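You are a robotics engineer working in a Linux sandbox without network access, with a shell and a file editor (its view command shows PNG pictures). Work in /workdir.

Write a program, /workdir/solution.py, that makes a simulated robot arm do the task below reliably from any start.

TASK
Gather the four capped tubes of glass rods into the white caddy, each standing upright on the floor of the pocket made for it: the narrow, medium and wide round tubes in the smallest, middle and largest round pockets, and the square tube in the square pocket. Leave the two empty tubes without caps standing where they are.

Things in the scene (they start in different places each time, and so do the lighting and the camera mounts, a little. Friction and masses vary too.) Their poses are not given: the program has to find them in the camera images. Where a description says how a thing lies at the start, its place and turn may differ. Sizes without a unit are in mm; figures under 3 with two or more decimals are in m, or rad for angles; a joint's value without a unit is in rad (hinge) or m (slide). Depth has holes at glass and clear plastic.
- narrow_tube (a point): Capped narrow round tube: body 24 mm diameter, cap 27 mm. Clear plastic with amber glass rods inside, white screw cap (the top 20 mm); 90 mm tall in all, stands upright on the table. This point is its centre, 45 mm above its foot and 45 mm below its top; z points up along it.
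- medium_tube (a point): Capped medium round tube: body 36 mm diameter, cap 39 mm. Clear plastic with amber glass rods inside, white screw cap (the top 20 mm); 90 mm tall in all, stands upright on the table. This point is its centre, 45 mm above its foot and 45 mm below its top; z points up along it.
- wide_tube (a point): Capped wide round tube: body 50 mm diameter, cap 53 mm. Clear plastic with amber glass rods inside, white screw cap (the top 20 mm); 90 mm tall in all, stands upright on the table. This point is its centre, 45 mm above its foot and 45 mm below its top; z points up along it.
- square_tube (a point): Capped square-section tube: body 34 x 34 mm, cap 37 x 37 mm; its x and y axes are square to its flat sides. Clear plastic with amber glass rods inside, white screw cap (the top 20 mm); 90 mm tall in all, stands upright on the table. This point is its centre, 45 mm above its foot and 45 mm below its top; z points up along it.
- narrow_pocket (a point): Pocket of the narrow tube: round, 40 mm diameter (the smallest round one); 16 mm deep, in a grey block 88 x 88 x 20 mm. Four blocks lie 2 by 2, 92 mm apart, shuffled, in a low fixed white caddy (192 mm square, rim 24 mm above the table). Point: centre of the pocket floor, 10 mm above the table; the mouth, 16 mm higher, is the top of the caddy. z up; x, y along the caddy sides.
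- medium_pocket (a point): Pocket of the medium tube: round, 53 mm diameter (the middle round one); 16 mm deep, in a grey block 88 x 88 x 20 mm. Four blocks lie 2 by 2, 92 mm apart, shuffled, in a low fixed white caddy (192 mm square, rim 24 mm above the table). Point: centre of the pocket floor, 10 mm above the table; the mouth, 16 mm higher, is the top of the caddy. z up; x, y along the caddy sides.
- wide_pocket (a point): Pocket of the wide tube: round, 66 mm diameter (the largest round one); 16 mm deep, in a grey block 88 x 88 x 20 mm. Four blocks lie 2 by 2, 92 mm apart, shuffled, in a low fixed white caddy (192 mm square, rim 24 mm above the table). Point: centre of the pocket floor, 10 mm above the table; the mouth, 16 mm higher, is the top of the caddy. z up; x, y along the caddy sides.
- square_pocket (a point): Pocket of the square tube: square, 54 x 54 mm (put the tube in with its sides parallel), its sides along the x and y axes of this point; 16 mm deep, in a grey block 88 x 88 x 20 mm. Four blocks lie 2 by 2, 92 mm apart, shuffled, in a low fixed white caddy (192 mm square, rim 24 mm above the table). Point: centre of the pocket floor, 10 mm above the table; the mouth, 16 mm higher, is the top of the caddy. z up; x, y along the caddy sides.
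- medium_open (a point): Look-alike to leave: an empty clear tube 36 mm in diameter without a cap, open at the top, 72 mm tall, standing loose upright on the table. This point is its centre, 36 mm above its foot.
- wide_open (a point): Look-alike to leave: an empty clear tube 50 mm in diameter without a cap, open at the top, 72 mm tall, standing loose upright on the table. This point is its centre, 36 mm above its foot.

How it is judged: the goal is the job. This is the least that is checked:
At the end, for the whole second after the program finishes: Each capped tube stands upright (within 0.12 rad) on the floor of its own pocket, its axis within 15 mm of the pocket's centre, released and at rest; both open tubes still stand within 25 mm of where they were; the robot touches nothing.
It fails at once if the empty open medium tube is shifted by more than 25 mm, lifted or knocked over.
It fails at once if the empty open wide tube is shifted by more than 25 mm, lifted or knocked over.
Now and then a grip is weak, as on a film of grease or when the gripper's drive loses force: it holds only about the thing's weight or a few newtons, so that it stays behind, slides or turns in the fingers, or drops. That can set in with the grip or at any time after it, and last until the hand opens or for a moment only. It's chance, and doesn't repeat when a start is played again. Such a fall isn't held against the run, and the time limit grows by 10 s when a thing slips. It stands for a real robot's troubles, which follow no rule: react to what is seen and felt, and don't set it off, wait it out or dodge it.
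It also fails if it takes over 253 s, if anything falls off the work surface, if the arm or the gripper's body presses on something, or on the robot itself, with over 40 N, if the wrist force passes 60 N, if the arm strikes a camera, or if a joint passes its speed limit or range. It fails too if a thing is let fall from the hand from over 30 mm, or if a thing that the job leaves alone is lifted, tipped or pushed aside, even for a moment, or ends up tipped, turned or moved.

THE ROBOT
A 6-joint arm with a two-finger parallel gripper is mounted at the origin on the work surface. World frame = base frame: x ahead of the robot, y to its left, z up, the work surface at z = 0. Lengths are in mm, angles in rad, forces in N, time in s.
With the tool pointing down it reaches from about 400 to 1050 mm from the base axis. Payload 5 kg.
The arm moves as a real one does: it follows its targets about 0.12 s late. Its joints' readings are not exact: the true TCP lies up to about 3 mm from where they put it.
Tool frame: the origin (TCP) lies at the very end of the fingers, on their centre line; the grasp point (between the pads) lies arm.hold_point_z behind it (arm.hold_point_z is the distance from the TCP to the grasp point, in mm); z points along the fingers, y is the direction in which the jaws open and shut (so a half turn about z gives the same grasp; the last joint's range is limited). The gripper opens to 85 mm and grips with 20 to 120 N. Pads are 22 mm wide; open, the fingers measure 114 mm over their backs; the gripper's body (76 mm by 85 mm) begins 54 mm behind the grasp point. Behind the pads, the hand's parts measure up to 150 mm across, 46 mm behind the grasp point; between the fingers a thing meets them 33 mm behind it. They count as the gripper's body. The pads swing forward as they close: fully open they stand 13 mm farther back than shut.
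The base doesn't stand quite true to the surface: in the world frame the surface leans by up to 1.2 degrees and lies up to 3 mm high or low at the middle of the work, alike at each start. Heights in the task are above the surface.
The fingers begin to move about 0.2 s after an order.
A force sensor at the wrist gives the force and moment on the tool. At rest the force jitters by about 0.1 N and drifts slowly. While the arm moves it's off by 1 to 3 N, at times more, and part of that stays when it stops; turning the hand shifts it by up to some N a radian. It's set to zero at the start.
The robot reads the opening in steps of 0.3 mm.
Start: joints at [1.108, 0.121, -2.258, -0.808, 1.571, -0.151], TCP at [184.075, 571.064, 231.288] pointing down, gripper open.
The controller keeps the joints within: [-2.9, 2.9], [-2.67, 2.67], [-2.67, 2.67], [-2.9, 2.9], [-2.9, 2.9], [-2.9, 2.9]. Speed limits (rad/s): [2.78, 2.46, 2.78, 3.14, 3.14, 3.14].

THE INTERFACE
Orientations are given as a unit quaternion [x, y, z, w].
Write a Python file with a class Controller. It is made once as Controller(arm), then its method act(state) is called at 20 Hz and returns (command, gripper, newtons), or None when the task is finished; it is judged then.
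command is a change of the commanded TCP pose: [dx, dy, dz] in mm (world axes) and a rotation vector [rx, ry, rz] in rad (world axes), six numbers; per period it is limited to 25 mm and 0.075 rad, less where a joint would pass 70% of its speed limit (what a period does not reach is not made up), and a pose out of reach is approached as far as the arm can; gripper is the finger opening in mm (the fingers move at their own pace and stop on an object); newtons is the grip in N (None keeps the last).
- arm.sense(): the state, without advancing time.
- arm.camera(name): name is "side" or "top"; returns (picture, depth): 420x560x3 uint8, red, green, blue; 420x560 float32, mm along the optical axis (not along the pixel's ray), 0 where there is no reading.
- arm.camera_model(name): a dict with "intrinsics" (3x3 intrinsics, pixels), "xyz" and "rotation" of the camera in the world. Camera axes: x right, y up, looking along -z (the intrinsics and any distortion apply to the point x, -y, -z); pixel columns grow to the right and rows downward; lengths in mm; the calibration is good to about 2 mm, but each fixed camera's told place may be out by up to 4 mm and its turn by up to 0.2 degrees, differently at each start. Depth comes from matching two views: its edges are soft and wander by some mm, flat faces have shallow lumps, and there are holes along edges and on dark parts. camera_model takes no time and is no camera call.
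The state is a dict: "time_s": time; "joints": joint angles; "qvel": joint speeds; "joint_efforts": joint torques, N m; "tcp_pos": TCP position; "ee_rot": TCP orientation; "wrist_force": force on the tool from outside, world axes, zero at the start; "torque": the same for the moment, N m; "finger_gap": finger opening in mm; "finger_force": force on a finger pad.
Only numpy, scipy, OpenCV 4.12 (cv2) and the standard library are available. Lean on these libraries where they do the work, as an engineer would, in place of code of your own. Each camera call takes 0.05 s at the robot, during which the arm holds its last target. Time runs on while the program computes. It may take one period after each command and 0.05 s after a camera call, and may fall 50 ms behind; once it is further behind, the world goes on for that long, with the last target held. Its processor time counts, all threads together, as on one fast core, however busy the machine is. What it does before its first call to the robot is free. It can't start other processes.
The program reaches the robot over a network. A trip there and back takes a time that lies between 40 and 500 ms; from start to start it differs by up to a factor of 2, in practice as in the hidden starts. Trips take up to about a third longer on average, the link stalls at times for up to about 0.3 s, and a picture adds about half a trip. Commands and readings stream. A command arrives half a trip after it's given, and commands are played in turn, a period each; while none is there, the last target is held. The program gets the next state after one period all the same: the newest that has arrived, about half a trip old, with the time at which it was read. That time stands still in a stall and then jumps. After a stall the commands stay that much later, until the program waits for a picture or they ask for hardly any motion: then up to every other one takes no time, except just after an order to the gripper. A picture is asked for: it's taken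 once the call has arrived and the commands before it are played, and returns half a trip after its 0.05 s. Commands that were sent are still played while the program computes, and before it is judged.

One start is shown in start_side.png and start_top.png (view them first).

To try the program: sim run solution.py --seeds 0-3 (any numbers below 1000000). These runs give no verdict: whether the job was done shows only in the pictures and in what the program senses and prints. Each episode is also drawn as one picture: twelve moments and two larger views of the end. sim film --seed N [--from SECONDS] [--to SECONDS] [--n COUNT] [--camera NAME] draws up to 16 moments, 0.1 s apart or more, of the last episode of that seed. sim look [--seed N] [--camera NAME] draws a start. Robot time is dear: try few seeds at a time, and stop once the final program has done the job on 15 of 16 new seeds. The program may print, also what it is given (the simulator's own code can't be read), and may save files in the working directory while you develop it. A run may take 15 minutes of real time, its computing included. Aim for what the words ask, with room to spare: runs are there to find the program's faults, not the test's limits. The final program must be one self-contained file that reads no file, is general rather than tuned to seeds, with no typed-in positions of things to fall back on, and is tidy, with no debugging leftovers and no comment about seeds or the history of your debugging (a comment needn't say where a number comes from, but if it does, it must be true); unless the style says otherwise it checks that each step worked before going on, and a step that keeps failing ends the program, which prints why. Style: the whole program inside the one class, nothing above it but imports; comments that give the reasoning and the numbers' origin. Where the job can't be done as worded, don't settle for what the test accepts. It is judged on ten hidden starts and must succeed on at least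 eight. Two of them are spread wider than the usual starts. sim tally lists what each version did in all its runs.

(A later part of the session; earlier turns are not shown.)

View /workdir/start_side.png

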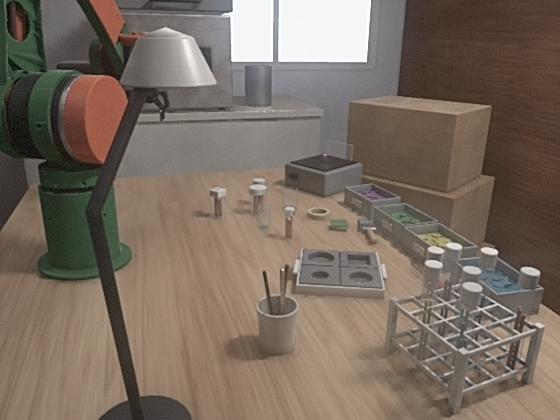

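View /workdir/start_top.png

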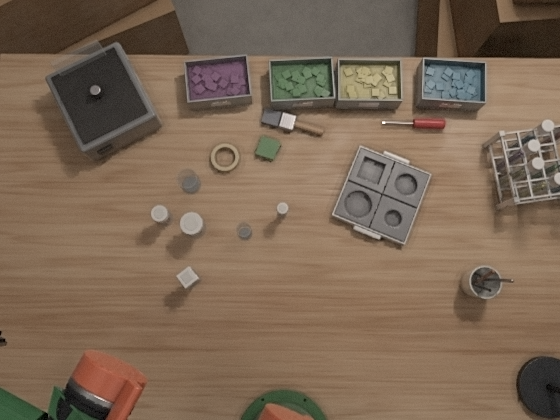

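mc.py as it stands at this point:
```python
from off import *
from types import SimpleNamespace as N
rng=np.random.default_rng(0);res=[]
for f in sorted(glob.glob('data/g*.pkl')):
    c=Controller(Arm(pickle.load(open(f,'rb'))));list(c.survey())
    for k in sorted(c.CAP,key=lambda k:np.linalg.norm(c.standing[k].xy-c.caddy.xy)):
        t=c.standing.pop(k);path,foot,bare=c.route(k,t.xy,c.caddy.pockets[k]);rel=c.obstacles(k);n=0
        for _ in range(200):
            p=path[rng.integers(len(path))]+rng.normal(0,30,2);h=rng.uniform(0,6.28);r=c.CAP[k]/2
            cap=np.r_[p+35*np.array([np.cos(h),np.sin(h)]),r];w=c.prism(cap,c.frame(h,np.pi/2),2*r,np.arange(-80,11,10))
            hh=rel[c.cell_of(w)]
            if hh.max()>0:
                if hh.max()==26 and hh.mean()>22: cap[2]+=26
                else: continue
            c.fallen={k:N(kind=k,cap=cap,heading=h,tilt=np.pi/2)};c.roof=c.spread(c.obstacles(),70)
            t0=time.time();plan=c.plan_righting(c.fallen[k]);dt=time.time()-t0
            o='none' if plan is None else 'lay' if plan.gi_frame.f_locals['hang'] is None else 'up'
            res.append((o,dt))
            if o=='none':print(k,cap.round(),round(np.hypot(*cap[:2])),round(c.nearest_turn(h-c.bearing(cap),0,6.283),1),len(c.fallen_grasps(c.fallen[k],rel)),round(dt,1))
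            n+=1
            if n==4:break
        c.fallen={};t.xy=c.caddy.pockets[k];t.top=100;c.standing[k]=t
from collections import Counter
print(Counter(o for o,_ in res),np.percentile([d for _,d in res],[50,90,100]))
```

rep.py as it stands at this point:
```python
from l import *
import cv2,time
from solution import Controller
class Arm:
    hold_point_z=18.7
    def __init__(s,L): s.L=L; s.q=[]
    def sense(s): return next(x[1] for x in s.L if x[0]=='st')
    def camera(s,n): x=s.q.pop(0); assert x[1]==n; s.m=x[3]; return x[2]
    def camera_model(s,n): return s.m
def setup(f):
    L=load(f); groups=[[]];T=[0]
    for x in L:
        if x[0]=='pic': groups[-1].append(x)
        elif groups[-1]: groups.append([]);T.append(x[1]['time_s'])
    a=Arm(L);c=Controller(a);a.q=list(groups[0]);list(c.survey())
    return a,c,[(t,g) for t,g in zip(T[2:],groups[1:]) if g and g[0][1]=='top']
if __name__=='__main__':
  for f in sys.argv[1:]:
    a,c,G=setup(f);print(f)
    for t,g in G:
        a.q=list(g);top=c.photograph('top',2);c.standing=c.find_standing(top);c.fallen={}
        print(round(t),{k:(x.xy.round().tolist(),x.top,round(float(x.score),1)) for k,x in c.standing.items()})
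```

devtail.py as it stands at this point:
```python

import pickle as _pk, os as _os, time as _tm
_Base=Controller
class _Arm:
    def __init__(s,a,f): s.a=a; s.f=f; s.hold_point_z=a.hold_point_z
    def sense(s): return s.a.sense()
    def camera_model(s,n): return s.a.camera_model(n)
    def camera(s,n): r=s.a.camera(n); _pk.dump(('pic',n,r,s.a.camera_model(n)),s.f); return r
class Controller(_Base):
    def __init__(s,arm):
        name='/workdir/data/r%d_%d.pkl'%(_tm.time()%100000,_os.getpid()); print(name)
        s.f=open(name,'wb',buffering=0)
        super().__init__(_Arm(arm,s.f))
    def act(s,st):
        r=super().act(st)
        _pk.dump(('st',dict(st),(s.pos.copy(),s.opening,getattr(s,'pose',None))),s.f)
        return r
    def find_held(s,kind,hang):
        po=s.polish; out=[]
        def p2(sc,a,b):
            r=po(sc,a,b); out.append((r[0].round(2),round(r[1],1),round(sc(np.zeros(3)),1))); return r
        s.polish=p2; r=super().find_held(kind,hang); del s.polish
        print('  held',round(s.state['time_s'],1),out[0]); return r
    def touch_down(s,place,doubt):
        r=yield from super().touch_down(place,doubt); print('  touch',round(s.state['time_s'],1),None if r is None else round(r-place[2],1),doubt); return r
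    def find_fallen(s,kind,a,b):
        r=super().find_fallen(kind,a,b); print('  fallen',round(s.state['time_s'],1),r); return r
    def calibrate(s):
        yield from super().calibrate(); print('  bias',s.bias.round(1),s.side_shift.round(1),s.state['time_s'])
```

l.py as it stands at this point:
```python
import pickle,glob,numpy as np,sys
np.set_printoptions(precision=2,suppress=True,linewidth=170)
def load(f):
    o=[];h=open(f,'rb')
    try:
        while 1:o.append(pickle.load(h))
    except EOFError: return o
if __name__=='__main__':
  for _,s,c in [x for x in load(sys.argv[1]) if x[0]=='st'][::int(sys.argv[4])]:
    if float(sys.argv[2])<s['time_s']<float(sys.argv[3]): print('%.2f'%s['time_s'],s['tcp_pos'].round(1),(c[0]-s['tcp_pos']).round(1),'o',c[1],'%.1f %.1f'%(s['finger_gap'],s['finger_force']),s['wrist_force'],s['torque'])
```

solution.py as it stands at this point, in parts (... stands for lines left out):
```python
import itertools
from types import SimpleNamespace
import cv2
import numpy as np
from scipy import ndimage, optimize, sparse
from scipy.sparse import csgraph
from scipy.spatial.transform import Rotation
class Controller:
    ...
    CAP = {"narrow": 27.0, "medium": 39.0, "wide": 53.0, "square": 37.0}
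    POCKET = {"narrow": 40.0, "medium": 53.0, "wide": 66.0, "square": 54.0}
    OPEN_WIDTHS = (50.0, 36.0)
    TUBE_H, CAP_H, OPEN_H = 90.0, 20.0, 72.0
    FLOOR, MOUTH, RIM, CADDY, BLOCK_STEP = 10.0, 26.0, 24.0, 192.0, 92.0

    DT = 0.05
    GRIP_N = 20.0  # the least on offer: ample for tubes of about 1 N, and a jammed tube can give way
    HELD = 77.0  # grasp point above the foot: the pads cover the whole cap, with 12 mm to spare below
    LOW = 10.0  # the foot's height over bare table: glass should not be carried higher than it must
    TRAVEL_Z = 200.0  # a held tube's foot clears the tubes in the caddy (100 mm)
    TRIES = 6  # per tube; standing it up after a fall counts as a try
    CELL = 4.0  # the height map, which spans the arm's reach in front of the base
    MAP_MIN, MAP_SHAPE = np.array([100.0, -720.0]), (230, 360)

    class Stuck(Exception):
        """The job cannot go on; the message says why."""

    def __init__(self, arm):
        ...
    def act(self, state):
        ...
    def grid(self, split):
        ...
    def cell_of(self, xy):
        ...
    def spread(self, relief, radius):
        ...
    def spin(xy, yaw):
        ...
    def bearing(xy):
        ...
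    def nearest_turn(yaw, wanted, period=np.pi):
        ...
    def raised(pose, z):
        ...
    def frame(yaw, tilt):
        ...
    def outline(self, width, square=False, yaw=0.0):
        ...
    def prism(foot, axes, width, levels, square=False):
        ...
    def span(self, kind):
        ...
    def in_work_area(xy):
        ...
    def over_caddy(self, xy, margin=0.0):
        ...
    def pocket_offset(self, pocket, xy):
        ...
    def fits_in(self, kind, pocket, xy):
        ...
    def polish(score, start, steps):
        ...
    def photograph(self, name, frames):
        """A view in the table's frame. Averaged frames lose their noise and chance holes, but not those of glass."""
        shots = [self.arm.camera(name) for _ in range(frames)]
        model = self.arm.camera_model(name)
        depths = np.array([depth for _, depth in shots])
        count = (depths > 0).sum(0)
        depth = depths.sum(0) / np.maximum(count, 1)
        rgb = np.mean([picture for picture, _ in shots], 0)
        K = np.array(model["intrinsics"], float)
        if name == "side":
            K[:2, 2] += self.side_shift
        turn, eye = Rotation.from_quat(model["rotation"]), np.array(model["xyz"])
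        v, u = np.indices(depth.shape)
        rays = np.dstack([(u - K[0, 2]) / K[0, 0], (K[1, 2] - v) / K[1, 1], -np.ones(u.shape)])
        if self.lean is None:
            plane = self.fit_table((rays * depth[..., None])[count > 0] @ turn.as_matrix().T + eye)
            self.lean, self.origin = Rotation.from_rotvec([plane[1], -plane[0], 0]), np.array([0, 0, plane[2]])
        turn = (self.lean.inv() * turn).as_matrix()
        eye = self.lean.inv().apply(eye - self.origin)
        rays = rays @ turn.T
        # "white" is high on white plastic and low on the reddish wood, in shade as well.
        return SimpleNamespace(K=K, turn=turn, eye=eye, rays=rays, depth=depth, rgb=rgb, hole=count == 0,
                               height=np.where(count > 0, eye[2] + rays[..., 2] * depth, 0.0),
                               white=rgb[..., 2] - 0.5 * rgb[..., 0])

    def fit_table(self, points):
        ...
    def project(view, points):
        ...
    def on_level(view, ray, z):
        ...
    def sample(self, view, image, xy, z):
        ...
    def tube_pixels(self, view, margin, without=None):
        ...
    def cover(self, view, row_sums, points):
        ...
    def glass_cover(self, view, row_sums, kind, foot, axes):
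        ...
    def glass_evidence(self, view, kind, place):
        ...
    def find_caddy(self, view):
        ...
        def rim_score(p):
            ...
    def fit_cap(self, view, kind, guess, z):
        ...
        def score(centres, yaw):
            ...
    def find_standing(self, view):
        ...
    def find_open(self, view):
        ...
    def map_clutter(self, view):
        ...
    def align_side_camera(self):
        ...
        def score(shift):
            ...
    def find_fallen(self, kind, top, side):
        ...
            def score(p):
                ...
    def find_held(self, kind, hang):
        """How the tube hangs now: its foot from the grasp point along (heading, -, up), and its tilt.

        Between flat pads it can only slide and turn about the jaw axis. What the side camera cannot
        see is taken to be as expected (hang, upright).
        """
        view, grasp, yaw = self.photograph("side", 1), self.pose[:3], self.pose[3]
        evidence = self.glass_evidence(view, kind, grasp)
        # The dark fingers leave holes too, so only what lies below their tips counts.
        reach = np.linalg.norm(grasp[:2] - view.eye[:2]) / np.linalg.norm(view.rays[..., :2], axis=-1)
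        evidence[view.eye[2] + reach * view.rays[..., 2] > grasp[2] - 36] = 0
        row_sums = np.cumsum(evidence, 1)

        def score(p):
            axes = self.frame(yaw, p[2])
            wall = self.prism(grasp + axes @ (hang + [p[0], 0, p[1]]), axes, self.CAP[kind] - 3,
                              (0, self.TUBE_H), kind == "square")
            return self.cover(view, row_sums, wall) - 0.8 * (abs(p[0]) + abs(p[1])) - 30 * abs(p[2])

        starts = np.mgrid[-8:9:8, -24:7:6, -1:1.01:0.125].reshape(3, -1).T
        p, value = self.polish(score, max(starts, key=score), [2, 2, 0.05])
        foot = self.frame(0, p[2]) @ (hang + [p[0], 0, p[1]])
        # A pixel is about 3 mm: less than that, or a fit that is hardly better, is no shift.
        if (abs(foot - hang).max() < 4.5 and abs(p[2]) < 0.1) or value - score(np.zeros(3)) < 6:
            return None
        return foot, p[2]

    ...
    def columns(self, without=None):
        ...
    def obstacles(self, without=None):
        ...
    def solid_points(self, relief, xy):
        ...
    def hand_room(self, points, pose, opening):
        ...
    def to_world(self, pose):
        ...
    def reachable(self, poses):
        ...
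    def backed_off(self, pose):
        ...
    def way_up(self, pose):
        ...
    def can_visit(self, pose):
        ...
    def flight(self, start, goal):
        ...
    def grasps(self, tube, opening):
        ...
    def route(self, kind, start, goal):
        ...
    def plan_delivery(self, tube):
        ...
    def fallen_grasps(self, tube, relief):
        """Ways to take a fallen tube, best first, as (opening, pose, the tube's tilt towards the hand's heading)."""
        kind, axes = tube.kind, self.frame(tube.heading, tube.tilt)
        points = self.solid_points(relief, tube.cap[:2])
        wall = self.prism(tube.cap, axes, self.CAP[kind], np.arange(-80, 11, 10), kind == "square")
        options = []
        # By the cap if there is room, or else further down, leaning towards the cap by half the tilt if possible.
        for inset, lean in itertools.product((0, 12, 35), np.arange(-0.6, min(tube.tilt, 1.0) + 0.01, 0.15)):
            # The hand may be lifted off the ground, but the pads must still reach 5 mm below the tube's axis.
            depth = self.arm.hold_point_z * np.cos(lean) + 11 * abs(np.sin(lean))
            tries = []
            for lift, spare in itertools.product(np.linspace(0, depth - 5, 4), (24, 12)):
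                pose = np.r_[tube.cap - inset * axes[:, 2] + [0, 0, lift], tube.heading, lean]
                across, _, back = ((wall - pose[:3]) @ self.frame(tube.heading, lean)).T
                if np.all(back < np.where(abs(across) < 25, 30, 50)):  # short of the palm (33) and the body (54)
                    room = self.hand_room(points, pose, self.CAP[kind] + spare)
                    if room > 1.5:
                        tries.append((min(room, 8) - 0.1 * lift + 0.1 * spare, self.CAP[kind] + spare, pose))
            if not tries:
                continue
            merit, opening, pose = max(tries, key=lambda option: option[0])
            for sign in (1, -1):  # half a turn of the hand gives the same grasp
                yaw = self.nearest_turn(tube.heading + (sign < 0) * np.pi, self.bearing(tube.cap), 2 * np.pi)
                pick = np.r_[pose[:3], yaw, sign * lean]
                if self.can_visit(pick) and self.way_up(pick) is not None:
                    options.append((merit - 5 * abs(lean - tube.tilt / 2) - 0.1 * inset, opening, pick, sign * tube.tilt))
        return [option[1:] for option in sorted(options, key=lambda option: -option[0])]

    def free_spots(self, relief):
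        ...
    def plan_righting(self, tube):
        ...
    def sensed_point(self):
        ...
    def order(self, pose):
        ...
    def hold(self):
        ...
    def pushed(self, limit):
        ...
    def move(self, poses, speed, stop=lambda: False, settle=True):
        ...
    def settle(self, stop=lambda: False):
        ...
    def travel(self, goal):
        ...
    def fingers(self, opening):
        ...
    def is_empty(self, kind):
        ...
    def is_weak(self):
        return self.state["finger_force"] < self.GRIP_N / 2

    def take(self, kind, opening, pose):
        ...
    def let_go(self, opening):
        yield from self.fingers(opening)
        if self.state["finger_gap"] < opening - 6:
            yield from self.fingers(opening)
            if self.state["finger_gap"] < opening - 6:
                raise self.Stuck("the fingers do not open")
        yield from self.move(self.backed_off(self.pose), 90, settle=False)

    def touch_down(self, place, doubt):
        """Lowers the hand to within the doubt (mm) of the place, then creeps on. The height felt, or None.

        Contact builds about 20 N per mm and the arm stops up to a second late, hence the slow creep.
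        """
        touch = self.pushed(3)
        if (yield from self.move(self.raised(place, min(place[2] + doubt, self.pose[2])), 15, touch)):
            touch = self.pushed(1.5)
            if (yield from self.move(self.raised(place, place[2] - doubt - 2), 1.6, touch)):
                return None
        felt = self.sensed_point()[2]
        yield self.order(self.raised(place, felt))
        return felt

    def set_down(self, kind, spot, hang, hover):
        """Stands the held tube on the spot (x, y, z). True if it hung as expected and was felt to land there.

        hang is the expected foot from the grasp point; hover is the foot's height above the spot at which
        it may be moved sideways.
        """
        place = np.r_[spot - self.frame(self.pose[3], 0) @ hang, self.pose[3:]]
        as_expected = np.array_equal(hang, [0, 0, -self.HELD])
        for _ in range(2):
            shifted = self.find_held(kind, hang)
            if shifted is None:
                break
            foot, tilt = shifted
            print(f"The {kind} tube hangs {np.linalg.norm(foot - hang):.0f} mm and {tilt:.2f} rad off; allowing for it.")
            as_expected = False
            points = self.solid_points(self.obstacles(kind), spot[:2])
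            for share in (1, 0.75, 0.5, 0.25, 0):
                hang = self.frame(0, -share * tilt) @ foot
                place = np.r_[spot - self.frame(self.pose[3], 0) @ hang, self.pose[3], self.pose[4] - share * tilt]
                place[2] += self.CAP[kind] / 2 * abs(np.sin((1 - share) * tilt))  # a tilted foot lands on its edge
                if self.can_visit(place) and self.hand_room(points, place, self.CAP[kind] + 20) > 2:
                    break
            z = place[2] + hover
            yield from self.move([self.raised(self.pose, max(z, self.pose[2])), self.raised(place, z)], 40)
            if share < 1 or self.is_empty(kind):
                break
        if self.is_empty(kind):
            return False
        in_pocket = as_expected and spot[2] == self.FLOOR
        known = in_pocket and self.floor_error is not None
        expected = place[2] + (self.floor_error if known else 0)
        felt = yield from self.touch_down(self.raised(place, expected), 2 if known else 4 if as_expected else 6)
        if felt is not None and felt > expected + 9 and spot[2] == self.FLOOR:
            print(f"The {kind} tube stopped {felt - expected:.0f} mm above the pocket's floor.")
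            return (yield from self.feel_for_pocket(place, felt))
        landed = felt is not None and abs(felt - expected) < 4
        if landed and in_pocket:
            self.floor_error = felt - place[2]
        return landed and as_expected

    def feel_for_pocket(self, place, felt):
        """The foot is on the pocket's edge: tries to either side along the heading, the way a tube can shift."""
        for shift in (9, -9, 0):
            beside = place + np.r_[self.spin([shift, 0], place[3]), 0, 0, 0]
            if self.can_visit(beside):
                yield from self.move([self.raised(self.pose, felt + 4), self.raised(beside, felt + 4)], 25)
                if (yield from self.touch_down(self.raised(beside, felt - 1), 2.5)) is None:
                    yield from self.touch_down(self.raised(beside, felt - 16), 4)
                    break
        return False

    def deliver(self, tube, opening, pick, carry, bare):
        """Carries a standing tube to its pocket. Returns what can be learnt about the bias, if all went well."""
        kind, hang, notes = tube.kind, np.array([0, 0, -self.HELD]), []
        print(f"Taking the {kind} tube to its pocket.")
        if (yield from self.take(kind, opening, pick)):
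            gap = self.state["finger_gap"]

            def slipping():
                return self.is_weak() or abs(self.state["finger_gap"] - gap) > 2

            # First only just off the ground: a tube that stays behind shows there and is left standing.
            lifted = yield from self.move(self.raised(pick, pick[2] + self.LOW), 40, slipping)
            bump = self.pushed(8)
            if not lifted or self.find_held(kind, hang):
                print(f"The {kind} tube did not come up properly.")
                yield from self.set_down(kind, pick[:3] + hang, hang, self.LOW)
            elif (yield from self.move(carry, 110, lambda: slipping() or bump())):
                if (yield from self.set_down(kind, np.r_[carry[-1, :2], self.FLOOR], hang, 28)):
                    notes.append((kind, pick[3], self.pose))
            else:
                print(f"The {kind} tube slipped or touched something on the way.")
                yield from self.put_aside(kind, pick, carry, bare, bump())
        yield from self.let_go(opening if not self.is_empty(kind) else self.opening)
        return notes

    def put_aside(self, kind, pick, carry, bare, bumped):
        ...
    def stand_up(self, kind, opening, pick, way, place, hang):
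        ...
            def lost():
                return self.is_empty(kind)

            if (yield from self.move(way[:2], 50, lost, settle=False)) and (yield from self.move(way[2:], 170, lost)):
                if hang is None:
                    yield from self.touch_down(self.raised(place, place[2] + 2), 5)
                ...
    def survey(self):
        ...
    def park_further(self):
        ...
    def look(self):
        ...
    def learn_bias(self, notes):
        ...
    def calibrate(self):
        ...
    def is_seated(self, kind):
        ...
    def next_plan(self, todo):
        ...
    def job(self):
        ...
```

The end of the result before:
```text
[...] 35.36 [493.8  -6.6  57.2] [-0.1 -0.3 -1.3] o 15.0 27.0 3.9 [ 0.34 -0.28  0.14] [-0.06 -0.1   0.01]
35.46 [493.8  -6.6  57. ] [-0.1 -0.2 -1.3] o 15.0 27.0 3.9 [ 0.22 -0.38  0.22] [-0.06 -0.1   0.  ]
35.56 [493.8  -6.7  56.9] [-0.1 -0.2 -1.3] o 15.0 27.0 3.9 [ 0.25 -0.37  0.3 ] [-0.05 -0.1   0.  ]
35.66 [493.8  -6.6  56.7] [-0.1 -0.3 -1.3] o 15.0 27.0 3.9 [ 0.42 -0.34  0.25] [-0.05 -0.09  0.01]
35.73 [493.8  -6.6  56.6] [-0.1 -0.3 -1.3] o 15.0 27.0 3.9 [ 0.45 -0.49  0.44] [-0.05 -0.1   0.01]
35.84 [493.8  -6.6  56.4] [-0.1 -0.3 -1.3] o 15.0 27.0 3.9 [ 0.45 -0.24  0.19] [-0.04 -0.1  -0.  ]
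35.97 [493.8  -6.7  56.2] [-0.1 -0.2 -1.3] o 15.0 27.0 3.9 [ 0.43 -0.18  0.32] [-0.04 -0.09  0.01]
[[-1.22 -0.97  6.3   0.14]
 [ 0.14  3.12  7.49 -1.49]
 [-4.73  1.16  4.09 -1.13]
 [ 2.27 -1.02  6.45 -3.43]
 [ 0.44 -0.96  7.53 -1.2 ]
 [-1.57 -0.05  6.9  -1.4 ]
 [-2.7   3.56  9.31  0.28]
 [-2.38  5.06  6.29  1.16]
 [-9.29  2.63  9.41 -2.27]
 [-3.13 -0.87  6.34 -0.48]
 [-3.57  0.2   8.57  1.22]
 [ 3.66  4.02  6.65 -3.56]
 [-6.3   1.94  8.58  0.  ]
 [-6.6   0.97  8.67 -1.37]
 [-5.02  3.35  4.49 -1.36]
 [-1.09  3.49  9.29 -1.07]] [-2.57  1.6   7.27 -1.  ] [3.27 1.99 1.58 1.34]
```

```bash
cd /workdir; python3 - <<'E'
import re
s=open('solution.py').read()
def sub(name,new):
    global s
    m=re.search(r'(    @staticmethod\n)?    def '+name+r'\(.*?(?=\n    (@static|def |# ---)|\Z)',s,re.S)
    s=s[:m.start()]+new.strip('\n')+'\n'+s[m.end():]
def rep(a,b):
    global s
    assert s.count(a)==1,a
    s=s.replace(a,b)
rep('''        model = self.arm.camera_model(name)
''','''        model, self.state = self.arm.camera_model(name), self.arm.sense()
''')
rep('''        # A pixel is about 3 mm: less than that, or a fit that is hardly better, is no shift.
        if (abs(foot - hang).max() < 4.5 and abs(p[2]) < 0.1) or value - score(np.zeros(3)) < 6:
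            return None
        return foot, p[2]
''','''        # A pixel is about 3 mm: little more than that, or a fit that is hardly better, is no shift.
        shifted = (abs(foot - hang).max() > 4.5 or abs(p[2]) > 0.1) and value - score(np.zeros(3)) > 6
        round_foot = self.prism(grasp + self.frame(yaw, 0) @ hang, np.eye(3), self.CAP[kind], (-10, 5))
        telling = self.cover(view, np.cumsum(evidence != 0, 1).astype(float), round_foot)
        seen = telling > 0.4 * self.cover(view, np.cumsum(np.ones(evidence.shape), 1), round_foot)
        return SimpleNamespace(seen=seen, shifted=shifted, foot=foot, tilt=p[2])
''')
rep('''        """How the tube hangs now: its foot from the grasp point along (heading, -, up), and its tilt.

        Between flat pads it can only slide and turn about the jaw axis. What the side camera cannot
        see is taken to be as expected (hang, upright).
''','''        """How the tube hangs now: whether its foot is in view and has shifted, where it is, and the tilt.

        Like hang, the expected place, the foot is given from the grasp point along (heading, jaws, up).
        Between flat pads a tube can only slide and turn about the jaw axis.
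''')
sub('touch_down','''
    def touch_down(self, place, above, below):
        """Lowers the hand to some mm above the place, then creeps to some mm below. The height felt, or None.

        Contact builds about 20 N per mm and the arm stops up to a second late, hence the slow creep.
        """
        touch = self.pushed(3)
        if (yield from self.move(self.raised(place, min(place[2] + above, self.pose[2])), 15, touch)):
            touch = self.pushed(1.5)
            if (yield from self.move(self.raised(place, place[2] - below), 1.8, touch)):
                return None
        felt = self.sensed_point()[2]
        yield self.order(self.raised(place, felt))
        return felt
''')
sub('set_down','''
    def set_down(self, kind, spot, hang, hover):
        """Stands the held tube on the spot (x, y, z). True if it hung as expected and was felt to land there.

        hang is the expected foot from the grasp point; hover is the foot's height above the spot at which
        it may be moved sideways.
        """
        place = np.r_[spot - self.frame(self.pose[3], 0) @ hang, self.pose[3:]]
        as_expected = True
        for _ in range(2):
            held = self.find_held(kind, hang)
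            if not held.shifted or self.is_empty(kind):
                break
            print(f"The {kind} tube hangs {np.linalg.norm(held.foot - hang):.0f} mm off; allowing for it.")
            as_expected = False
            points = self.solid_points(self.obstacles(kind), spot[:2])
            for share in (1, 0.75, 0.5, 0.25, 0):  # of the tilt that the hand can pitch away
                hang = self.frame(0, -share * held.tilt) @ held.foot
                place = np.r_[spot - self.frame(self.pose[3], 0) @ hang, self.pose[3], self.pose[4] - share * held.tilt]
                place[2] += self.CAP[kind] / 2 * abs(np.sin((1 - share) * held.tilt))  # a tilted foot lands on its edge
                if self.can_visit(place) and self.hand_room(points, place, self.CAP[kind] + 20) > 2:
                    break
            z = place[2] + hover
            yield from self.move([self.raised(self.pose, max(z, self.pose[2])), self.raised(place, z)], 40)
            if share < 1:
                break
        if self.is_empty(kind):
            return False
        in_pocket = spot[2] == self.FLOOR
        known = in_pocket and as_expected and self.floor_error is not None
        expected = self.raised(place, place[2] + (self.floor_error if known else 0))
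        doubt = 2 if known else 4 if in_pocket and as_expected else 6
        # A foot hidden from the camera may meet the pocket's edge, so it creeps from there, time permitting.
        wary = not held.seen and self.state["time_s"] < self.HURRY_S
        felt = yield from self.touch_down(expected, self.MOUTH - self.FLOOR + 1 if wary else doubt, doubt + 2)
        if felt is None:
            return False
        if in_pocket and felt > expected[2] + 11:
            print(f"The {kind} tube stopped {felt - expected[2]:.0f} mm above the pocket's floor.")
            yield from self.feel_for_pocket(place, felt)
        as_expected &= abs(felt - expected[2]) < 4
        if in_pocket and as_expected:
            self.floor_error = felt - place[2]
        return as_expected
''')
sub('feel_for_pocket','''
    def feel_for_pocket(self, place, felt):
        """The foot is on the pocket's edge: tries to either side along the heading, the way a tube can shift."""
        for shift in (9, -9, 0):
            beside = place + np.r_[self.spin([shift, 0], place[3]), 0, 0, 0]
            if self.can_visit(beside):
                yield from self.move([self.raised(self.pose, felt + 4), self.raised(beside, felt + 4)], 25)
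                # Either it meets the edge again, or it creeps on down to the floor.
                now = yield from self.touch_down(self.raised(beside, felt), 3, self.MOUTH - self.FLOOR + 4)
                if now is None or now < felt - 7:
                    return
''')
rep("self.find_held(kind, hang):\n                print(f\"The {kind} tube did not","self.find_held(kind, hang).shifted:\n                print(f\"The {kind} tube did not")
rep("self.touch_down(self.raised(place, place[2] + 2), 5)","self.touch_down(place, 7, 5)")
rep('''    CELL = 4.0 ''','''    HURRY_S = 190.0  # of the 253 s allowed; a delivery takes about 30 s
    CELL = 4.0 ''')
rep('''self.state["finger_force"] < self.GRIP_N / 2''','''self.state["finger_force"] < 0.7 * self.GRIP_N''')
rep("np.linspace(0, depth - 5, 4), (24, 12)","np.linspace(0, depth - 5, 6), (24, 12)")
rep("min(room, 8) - 0.1 * lift","min(room, 5) - 0.1 * lift")
open('solution.py','w').write(s)
d=open('devtail.py').read().replace("place,doubt):","place,*doubt):").replace("touch_down(place,doubt)","touch_down(place,*doubt)").replace("out[0]); return","out[0][0],r.seen); return")
open('devtail.py','w').write(d)
E
sed -i 's/s\.arc(/s.flight(/; s/PC=0.4/PC=0.5/' topple.py; cat solution.py devtail.py topple.py > devt.py; python3 mc.py | tail -1;  sim run devt.py --seeds 12-15
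```

```text
Counter({'up': 82, 'lay': 9, 'none': 5}) [0.27 0.39 0.75]
seed 12: ran (192.06 s, 7.58 s of it while the program computed)
  peaks (forces smoothed over 0.04 s; joint_speed as a share of its limit): {'wrist_N': 46.23, 'joint_speed': 0.41}
  printed:
    /workdir/data/r20733_1017.pkl
      bias [-2.2 -0.4  6. ] [-2.7 -2.9] 23.525
    TOPPLE narrow False [596.   -96.   103.58  -1.37   0.6 ] 36.5
      fallen 44.7 namespace(kind='narrow', cap=array([ 628.47606009, -631.89360811,   66.18618459]), heading=np.float64(5.575290468732707), tilt=np.float64(3.0008805470832183))
    plan 0.1 None
    TOPPLE square True [ 5.4737e+02 -1.5943e+02  1.0900e+02  5.3000e-01  6.0000e-01] 60.0
      fallen 67.7 namespace(kind='square', cap=array([ 593.3881501 , -140.32732402,   45.99411068]), heading=np.float64(0.6601225445141563), tilt=np.float64(1.5646579564220318))
      fallen 67.7 namespace(kind='narrow', cap=array([ 654.33144755, -114.3335997 ,   16.1685671 ]), heading=np.float64(5.1438867874034715), tilt=np.float64(1.5748923944994748))
    plan 0.5 [array([ 593.39, -140.33,   52.47,    0.66,    0.75]), array([ 369.71, -200.96,   80.04,   -2.65,   -0.81])]
    The square tube has fallen; standing it up.
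      held 84.0 [ 0.01  1.39 -0.02] True
      touch 85.7 6.6 (6, 8)
      fallen 95.3 namespace(kind='narrow', cap=array([ 654.80856875, -114.50735106,   15.93240962]), heading=np.float64(5.142080977515012), tilt=np.float64(1.531801341567797))
    RESULT True 95.3
    plan 0.5 [array([ 654.81, -114.51,   32.11,   -1.14,    0.75]), array([666.17, -59.43,  80.63,  -2.25,  -0.78])]
    The narrow tube has fallen; standing it up.
      held 109.7 [-0.03  2.53  0.  ] True
      touch 114.2 2.3 (6, 8)
    RESULT True 122.3
    TOPPLE medium True [ 5.00e+02 -1.44e+02  1.09e+02  9.80e-01 -4.50e-01] 134.6
      fallen 142.2 namespace(kind='medium', cap=array([514.6123503 , -95.13984661,  22.28516662]), heading=np.float64(4.5366967844379), tilt=np.float64(1.536989591773525))
    plan 0.5 [array([514.61, -95.14,  31.99,  -1.75,   0.75]), array([517.86, -32.27,  80.33,  -2.22,  -0.79])]
    The medium tube has fallen; standing it up.
      held 156.7 [-0.28  0.01  0.01] True
      touch 160.3 4.0 (6, 8)
    RESULT True 168.3
    Giving up: the arm does not get to where it is sent
seed 13: ran (224.34 s, 7.93 s of it while the program computed)
  peaks (forces smoothed over 0.04 s; joint_speed as a share of its limit): {'wrist_N': 19.3, 'joint_speed': 0.47}
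  printed:
    /workdir/data/r20734_1020.pkl
      bias [-1.4 -1.   0.1] [-1.   0.8] 24.35
    TOPPLE medium False [359.05 240.    83.    -0.37   1.2 ] 35.4
      fallen 43.6 namespace(kind='medium', cap=array([404.84376364, 222.53463473,  19.82621657]), heading=np.float64(5.916841089539524), tilt=np.float64(1.5543021124653797))
    plan 0.3 [array([ 3.7217e+02,  2.3507e+02,  2.9220e+01, -3.7000e-01,  4.5000e-01]), array([ 639.12, -137.02,   45.16,   -2.37,   -1.1 ])]
    The medium tube has fallen; standing it up.
      held 57.9 [-0.02  2.27  0.  ] True
      touch 65.2 -2.3 (6, 8)
    RESULT True 73.8
    TOPPLE wide False [6.840e+02 1.612e+01 1.080e+02 3.400e-01 7.500e-01] 86.5
      fallen 94.4 namespace(kind='wide', cap=array([722.8165191 ,  57.76444459,  26.44612066]), heading=np.float64(0.4450606766959819), tilt=np.float64(1.549371893403967))
    plan 0.2 [array([7.2282e+02, 5.7760e+01, 4.3090e+01, 4.5000e-01, 6.0000e-01]), array([ 602.79, -332.38,   80.36,   -2.67,   -0.95])]
    The wide tube has fallen; standing it up.
      held 109.8 [ 2.01 -1.3  -0.02] True
      touch 116.3 -1.2 (6, 8)
    RESULT True 125.1
    TOPPLE square True [ 4.9320e+02 -1.2736e+02  1.0900e+02 -1.4100e+00 -3.0000e-01] 137.8
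      fallen 146.1 namespace(kind='square', cap=array([539.78800982,  -0.72747386,  19.46607277]), heading=np.float64(1.3126569658053868), tilt=np.float64(1.6782013743008939))
    plan 0.3 [array([539.79,  -0.73,  25.56,   1.31,   0.9 ]), array([491.32,   1.07,  79.35,  -2.15,  -0.78])]
    The square tube has fallen; standing it up.
      held 162.3 [-0.    1.62 -0.26] True
    The square tube hangs 21 mm off; allowing for it.
      held 164.7 [0.   1.45 0.  ] True
      touch 168.4 2.9 (6, 8)
    RESULT True 176.7
    TOPPLE narrow False [ 4.2842e+02  1.2800e+02  8.3000e+01 -1.2000e-01  9.0000e-01] 186.8
      fallen 194.6 namespace(kind='narrow', cap=array([460.78982146, 125.28463411,  13.8133244 ]), heading=np.float64(-0.10717821734498295), tilt=np.float64(1.5483106757941816))
    plan 0.3 [array([ 4.6079e+02,  1.2528e+02,  2.6760e+01, -1.1000e-01,  7.5000e-01]), array([255.96, 332.29,  80.29,  -1.25,  -0.8 ])]
    The narrow tube has fallen; standing it up.
      held 208.5 [ 0.17  0.6  -0.05] True
      touch 215.2 -1.6 (6, 8)
    RESULT True 222.6
seed 14: ran (224.8 s, 9.28 s of it while the program computed)
  peaks (forces smoothed over 0.04 s; joint_speed as a share of its limit): {'wrist_N': 17.34, 'joint_speed': 0.56}
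  printed:
    /workdir/data/r20733_1016.pkl
      bias [ 2.2 -2.8  1.2] [0.5 0. ] 23.625
    TOPPLE square False [442.05 -80.   114.    -0.5    1.2 ] 36.2
      fallen 44.1 namespace(kind='square', cap=array([500.79948842, -62.66157369,  19.18673241]), heading=np.float64(6.029052251351188), tilt=np.float64(1.5434419903205612))
    plan 0.5 [array([ 5.008e+02, -6.266e+01,  3.537e+01, -2.500e-01,  7.500e-01]), array([ 660.31, -185.5 ,   80.44,   -2.44,   -0.79])]
    The square tube has fallen; standing it up.
    The grip on the square tube is weak; gripping again.
      held 60.9 [-0.04 -0.07  0.05] True
      touch 64.7 3.6 (6, 8)
    RESULT True 73.0
    TOPPLE wide False [436.   -64.   104.4    0.88   1.2 ] 88.9
      fallen 96.4 namespace(kind='wide', cap=array([468.24251757, -24.37789722,  26.60935816]), heading=np.float64(0.8701107930437648), tilt=np.float64(1.55968524022463))
    plan 0.5 [array([ 4.6824e+02, -2.4380e+01,  2.6610e+01,  8.7000e-01,  4.5000e-01]), array([ 300.  , -280.  ,   80.  ,   -2.89,   -1.11])]
    The wide tube has fallen; standing it up.
      held 112.5 [-3.89 -1.42 -0.02] True
      touch 116.2 3.6 (6, 8)
    RESULT True 125.1
    TOPPLE medium True [ 461.25 -168.    109.     -0.51    1.05] 138.5
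      fallen 146.7 namespace(kind='medium', cap=array([ 523.24658732, -168.21518255,   31.68660604]), heading=np.float64(5.767209814636667), tilt=np.float64(1.837959610028788))
    plan 0.2 [array([ 513.18, -162.5 ,   51.04,   -0.52,    0.75]), array([ 626.03, -365.16,   63.73,   -2.69,   -1.09])]
    The medium tube has fallen; standing it up.
      held 162.1 [ 0.01 -0.12  0.08] True
    The medium tube hangs 5 mm off; allowing for it.
      held 163.8 [-0.28 -0.08  0.02] True
      touch 167.3 3.6 (6, 8)
    RESULT True 176.1
    TOPPLE narrow False [431.2  -96.   110.65  -0.44   0.9 ] 187.7
      fallen 195.0 namespace(kind='narrow', cap=array([474.55721782, -58.75162724,  14.07394047]), heading=np.float64(-0.1559193645482448), tilt=np.float64(1.5449797211813572))
    plan 0.5 [array([ 4.7456e+02, -5.8750e+01,  3.0250e+01, -1.6000e-01,  7.5000e-01]), array([418.51, -43.7 ,  80.42,  -2.28,  -0.79])]
    The narrow tube has fallen; standing it up.
      held 210.0 [-0.31  0.7  -0.01] True
      touch 214.9 1.9 (6, 8)
    RESULT True 223.2
seed 15: stopped at 225.52 s: the program stopped with an error, or used up its computing time (225.52 s, 10.06 s of it while the program computed)
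  peaks (forces smoothed over 0.04 s; joint_speed as a share of its limit): {'wrist_N': 53.56, 'joint_speed': 0.6}
  printed:
    Traceback (most recent call last):
      File "/workdir/devt.py", line 1061, in act
        r=super().act(st)
      File "/workdir/devt.py", line 66, in act
        return next(self.steps, None)
      File "/workdir/devt.py", line 1106, in job
        yield from s.look()
      File "/workdir/devt.py", line 976, in look
        side = self.photograph("side", 2) if missing else None
               ~~~~~~~~~~~~~~~^^^^^^^^^^^
      File "/workdir/devt.py", line 158, in photograph
        shots = [self.arm.camera(name) for _ in range(frames)]
                 ~~~~~~~~~~~~~~~^^^^^^
      File "/workdir/devt.py", line 1054, in camera
        def camera(s,n): r=s.a.camera(n); _pk.dump(('pic',n,r,s.a.camera_model(n)),s.f); return r
                                          ~~~~~~~~^^^^^^^^^^^^^^^^^^^^^^^^^^^^^^^^^^^^^
    OSError: [Errno 27] File too large
    /workdir/data/r20733_1018.pkl
      bias [ 0.1 -0.3  1.9] [ 0.4 -0.7] 26.1333
    TOPPLE narrow False [487.2  -88.   114.     0.93   0.6 ] 39.4
      fallen 48.0 namespace(kind='narrow', cap=array([503.14013982,  -8.82819145,  13.51469352]), heading=np.float64(1.094948823860796), tilt=np.float64(1.5703204420857853))
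    plan 0.4 None
    TOPPLE square True [ 5.6405e+02 -1.8824e+02  1.0900e+02  4.0000e-01 -6.0000e-01] 66.1
      fallen 75.1 namespace(kind='square', cap=array([ 527.09723509, -210.64497215,   45.24427691]), heading=np.float64(3.367779955849886), tilt=np.float64(1.534380315885885))
      fallen 75.1 namespace(kind='narrow', cap=array([502.50829274,  -8.44351748,  13.54639733]), heading=np.float64(1.1077147722768932), tilt=np.float64(1.5742692073911064))
    plan 0.3 [array([ 527.1 , -210.64,   54.95,   -2.92,    0.75]), array([ 656.02, -270.54,   80.35,   -2.54,   -0.78])]
    The square tube has fallen; standing it up.
      held 91.8 [ 0.02 -2.92  0.06] True
    The square tube hangs 6 mm off; allowing for it.
      held 94.0 [ 0.    0.22 -0.  ] True
      touch 98.1 2.9 (6, 8)
      fallen 108.9 namespace(kind='narrow', cap=array([502.78552548,  -8.4358513 ,  13.54010585]), heading=np.float64(1.1038421826398082), tilt=np.float64(1.574692448915806))
    RESULT True 108.9
    plan 0.2 None
    TOPPLE medium True [ 524.   -147.21  109.     -1.69   -0.6 ] 125.9
      fallen 135.7 namespace(kind='medium', cap=array([548.39600028, -54.72066817,  21.71740778]), heading=np.float64(1.202874897983091), tilt=np.float64(1.688473847986447))
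      fallen 135.7 namespace(kind='narrow', cap=array([503.11203536,  -8.49613027,  13.53435024]), heading=np.float64(1.0988087935664823), tilt=np.float64(1.5740660489444047))
    plan 0.5 [array([548.4 , -54.72,  28.38,   1.2 ,   0.6 ]), array([664.39, -99.06,  79.22,  -2.3 ,  -1.09])]
    The medium tube has fallen; standing it up.
      held 153.0 [ 3.61 -4.22 -0.33] True
    The medium tube hangs 30 mm off; allowing for it.
      held 155.6 [ 0.59  5.31 -0.  ] True
    The medium tube hangs 5 mm off; allowing for it.
      touch 157.9 10.6 (6, 8)
      fallen 168.4 namespace(kind='narrow', cap=array([502.48448768,  -8.34070208,  13.55826471]), heading=np.float64(1.108978978959362), tilt=np.float64(1.5749910496961634))
    RESULT True 168.4
    plan 0.2 None
    TOPPLE wide True [ 4.36e+02 -1.44e+02  1.09e+02  2.90e-01  1.05e+00] 181.9
      fallen 191.1 namespace(kind='wide', cap=array([475.04041378, -97.82687577,  44.39302155]), heading=np.float64(5.565598079291293), tilt=np.float64(1.3153709430682525))
      fallen 191.1 namespace(kind='narrow', cap=array([513.82747324,  -6.95294369,  15.19647773]), heading=np.float64(1.146679283613325), tilt=np.float64(1.6266965738751447))
    plan 0.3 [array([475.04, -97.83,  61.04,  -0.72,   0.6 ]), array([426.21,   3.58,  84.21,  -2.65,  -0.72])]
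    The wide tube has fallen; standing it up.
      held 208.0 [ 0.25  1.33 -0.03] True
      touch 214.3 -0.3 (6, 8)
seed 12 drawn, picture: /workdir/pics/film_33_12.png
seed 13 drawn, picture: /workdir/pics/film_33_13.png
seed 14 drawn, picture: /workdir/pics/film_33_14.png
seed 15 drawn, picture: /workdir/pics/film_33_15.png
4 run
```

```bash
cd /workdir; python3 l.py data/r20733_1017.pkl 174 193 12 | cut -c1-110; cat > rep3.py <<'E'
from rep import *
from scipy import ndimage
O=[]
for f,tt in (('data/r20733_1017.pkl',45),('data/r20733_1018.pkl',48)):
    a,c,G=setup(f);t,g=min(G,key=lambda x:abs(x[0]-tt));a.q=list(g);top=c.photograph('top',2);c.standing=c.find_standing(top);side=c.photograph('side',2)
    x=c.find_fallen('narrow',top,side);print(x,c.open_tubes)
    z=cv2.applyColorMap(np.clip((top.height-c.bare_height+10)*5,0,255).astype('u1'),cv2.COLORMAP_TURBO);z[top.hole]=0
    t=np.dstack([np.clip((top.rgb[...,2]/top.rgb[...,0]-.5)*500,0,255)]*3).astype('u1')
    O.append(np.hstack([x[110:270,220:400] for x in (top.rgb[...,::-1].astype('u1'),z,t)]))
cv2.imwrite('a.png',cv2.resize(np.vstack(O),None,fx=3,fy=3,interpolation=0))
E
sed -i 's/except EOFError/except (EOFError,pickle.UnpicklingError)/' l.py; python3 rep3.py
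```

View /workdir/a.png

```text
174.05 [526.  297.1  58.4] [-0.2 -0.3 -0.6] o 41.0 72.9 0.0 [-0.24  0.1   0.1 ] [-0.01 -0.01  0.01]
174.66 [526.2 297.2  58.6] [-0.1 -0.6  1. ] o 41.0 52.3 21.2 [-0.19  0.34  0.21] [ 0.02 -0.03  0.  ]
175.24 [528.2 295.5  61.4] [ 37.4 -29.7  19.7] o 41.0 52.3 21.3 [-0.9   0.24 -1.88] [0.01 0.02 0.02]
175.86 [576.2 254.2  89. ] [ 17. -54.   3.] o 41.0 52.3 21.3 [ 0.06 -0.37 -1.39] [-0.02 -0.03  0.02]
176.44 [593.3 185.   91.2] [ -3.4 -55.7 -20.5] o 41.0 52.3 21.3 [ 0.34  1.12 -1.24] [-0.02 -0.    0.02]
177.06 [585.3 113.4  65.4] [ -1.2 -59.    0.3] o 41.0 52.3 21.3 [ 0.43  1.18 -2.31] [-0.03 -0.01  0.  ]
177.66 [586.5  38.3  67. ] [  4.3 -50.5  29.4] o 41.0 52.3 21.2 [ 0.19 -0.01 -2.04] [-0.03 -0.    0.01]
178.26 [590.1 -27.4 105.1] [ -4.5 -53.5 -12.1] o 41.0 52.3 26.4 [-0.59  0.35 -1.02] [-0.02 -0.    0.01]
178.86 [585.2 -96.2  91.4] [  1.4 -59.7   3.2] o 41.0 52.3 26.4 [ 0.49 -0.4  -1.73] [-0.02 -0.03  0.01]
179.46 [ 588.7 -170.4   94.7] [  3.  -14.3  -0.3] o 41.0 52.3 26.4 [ 0.05 -0.29 -2.16] [-0.06  0.01 -0.01]
180.04 [ 592.  -184.    94.9] [-0.3 -0.7 -0.5] o 41.0 52.3 26.4 [-0.35  0.41 -1.81] [-0.03 -0.01  0.01]
180.66 [ 592.  -184.3   94.9] [-0.2 -0.4 -0.5] o 41.0 52.3 26.4 [-0.94  0.12 -1.8 ] [-0.03 -0.02  0.02]
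181.25 [ 591.8 -184.4   94.7] [-0.  -0.4 -0.3] o 41.0 52.3 26.4 [-0.48  0.04 -0.9 ] [-0.03 -0.02 -0.01]
181.86 [ 591.6 -184.3   94.5] [ 0.9  2.3 -1.7] o 41.0 52.3 26.5 [-0.11  0.1  -1.41] [-0.02 -0.02  0.01]
182.46 [ 593.2 -179.3   92. ] [ 1.5  5.7 -1.5] o 41.0 52.3 27.7 [ 0.09 -3.   11.62] [-0.5  0.1  0. ]
183.05 [ 596.1 -174.6   92.6] [-1.1  2.2 -2.1] o 41.0 52.3 30.7 [ 0.83 -3.98 14.42] [ 0.35 -0.32 -0.17]
183.66 [ 596.4 -173.6   92.7] [-1.4  1.2 -2.1] o 41.0 52.3 30.9 [ 1.03 -4.09 16.01] [ 0.56 -0.45 -0.23]
184.25 [ 596.4 -173.6   92.6] [-1.4  1.2 -2.1] o 41.0 52.3 30.9 [ 0.99 -4.11 16.15] [ 0.57 -0.45 -0.24]
184.84 [ 596.5 -173.6   92.7] [-1.5  1.2 -2.2] o 41.0 52.3 30.9 [ 1.04 -4.29 16.03] [ 0.57 -0.45 -0.23]
185.45 [ 596.4 -173.5   92.7] [-1.4  1.2 -2.1] o 41.0 52.3 30.9 [ 1.05 -4.22 16.06] [ 0.56 -0.46 -0.25]
186.05 [ 596.5 -173.3   92.3] [-1.5  0.9 -1.8] o 41.0 52.3 32.0 [ 3.64 -5.3  31.44] [ 2.2  -1.3  -0.57]
186.65 [ 596.5 -173.2   92.3] [-1.5  0.8 -1.7] o 41.0 52.3 32.0 [ 3.72 -5.3  31.37] [ 2.2  -1.29 -0.57]
187.26 [ 596.5 -173.2   92.3] [-1.5  0.8 -1.7] o 41.0 52.3 32.0 [ 3.65 -5.24 31.16] [ 2.2  -1.3  -0.57]
187.86 [ 596.5 -173.2   92.3] [-1.5  0.9 -1.7] o 41.0 52.3 32.0 [ 3.61 -5.31 31.19] [ 2.2  -1.3  -0.56]
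188.46 [ 596.4 -173.2   91.9] [-1.4  0.8 -1.4] o 41.0 52.3 32.3 [ 4.11 -4.81 39.44] [ 3.32 -1.54 -0.61]
189.06 [ 596.3 -173.2   91.9] [-1.3  0.8 -1.4] o 41.0 52.3 32.3 [ 3.9  -4.72 39.11] [ 3.29 -1.53 -0.6 ]
189.65 [ 596.4 -173.2   91.9] [-1.4  0.8 -1.4] o 41.0 52.3 32.3 [ 3.88 -4.77 39.17] [ 3.29 -1.53 -0.6 ]
190.26 [ 596.4 -173.2   91.9] [-1.4  0.8 -1.4] o 41.0 52.3 32.3 [ 3.87 -4.79 39.12] [ 3.28 -1.53 -0.6 ]
namespace(kind='narrow', cap=array([ 628.48, -631.89,   66.19]), heading=np.float64(5.575290468732707), tilt=np.float64(3.0008805470832183)) [(array([406.,  78.]), 50.0), (array([434., 240.]), 36.0)]
namespace(kind='narrow', cap=array([503.14,  -8.83,  13.51]), heading=np.float64(1.094948823860796), tilt=np.float64(1.5703204420857853)) [(array([440., 220.]), 50.0), (array([576.,  40.]), 36.0)]
/workdir/rep3.py:8: RuntimeWarning: invalid value encountered in divide
  t=np.dstack([np.clip((top.rgb[...,2]/top.rgb[...,0]-.5)*500,0,255)]*3).astype('u1')
/workdir/rep3.py:8: RuntimeWarning: invalid value encountered in cast
  t=np.dstack([np.clip((top.rgb[...,2]/top.rgb[...,0]-.5)*500,0,255)]*3).astype('u1')
```

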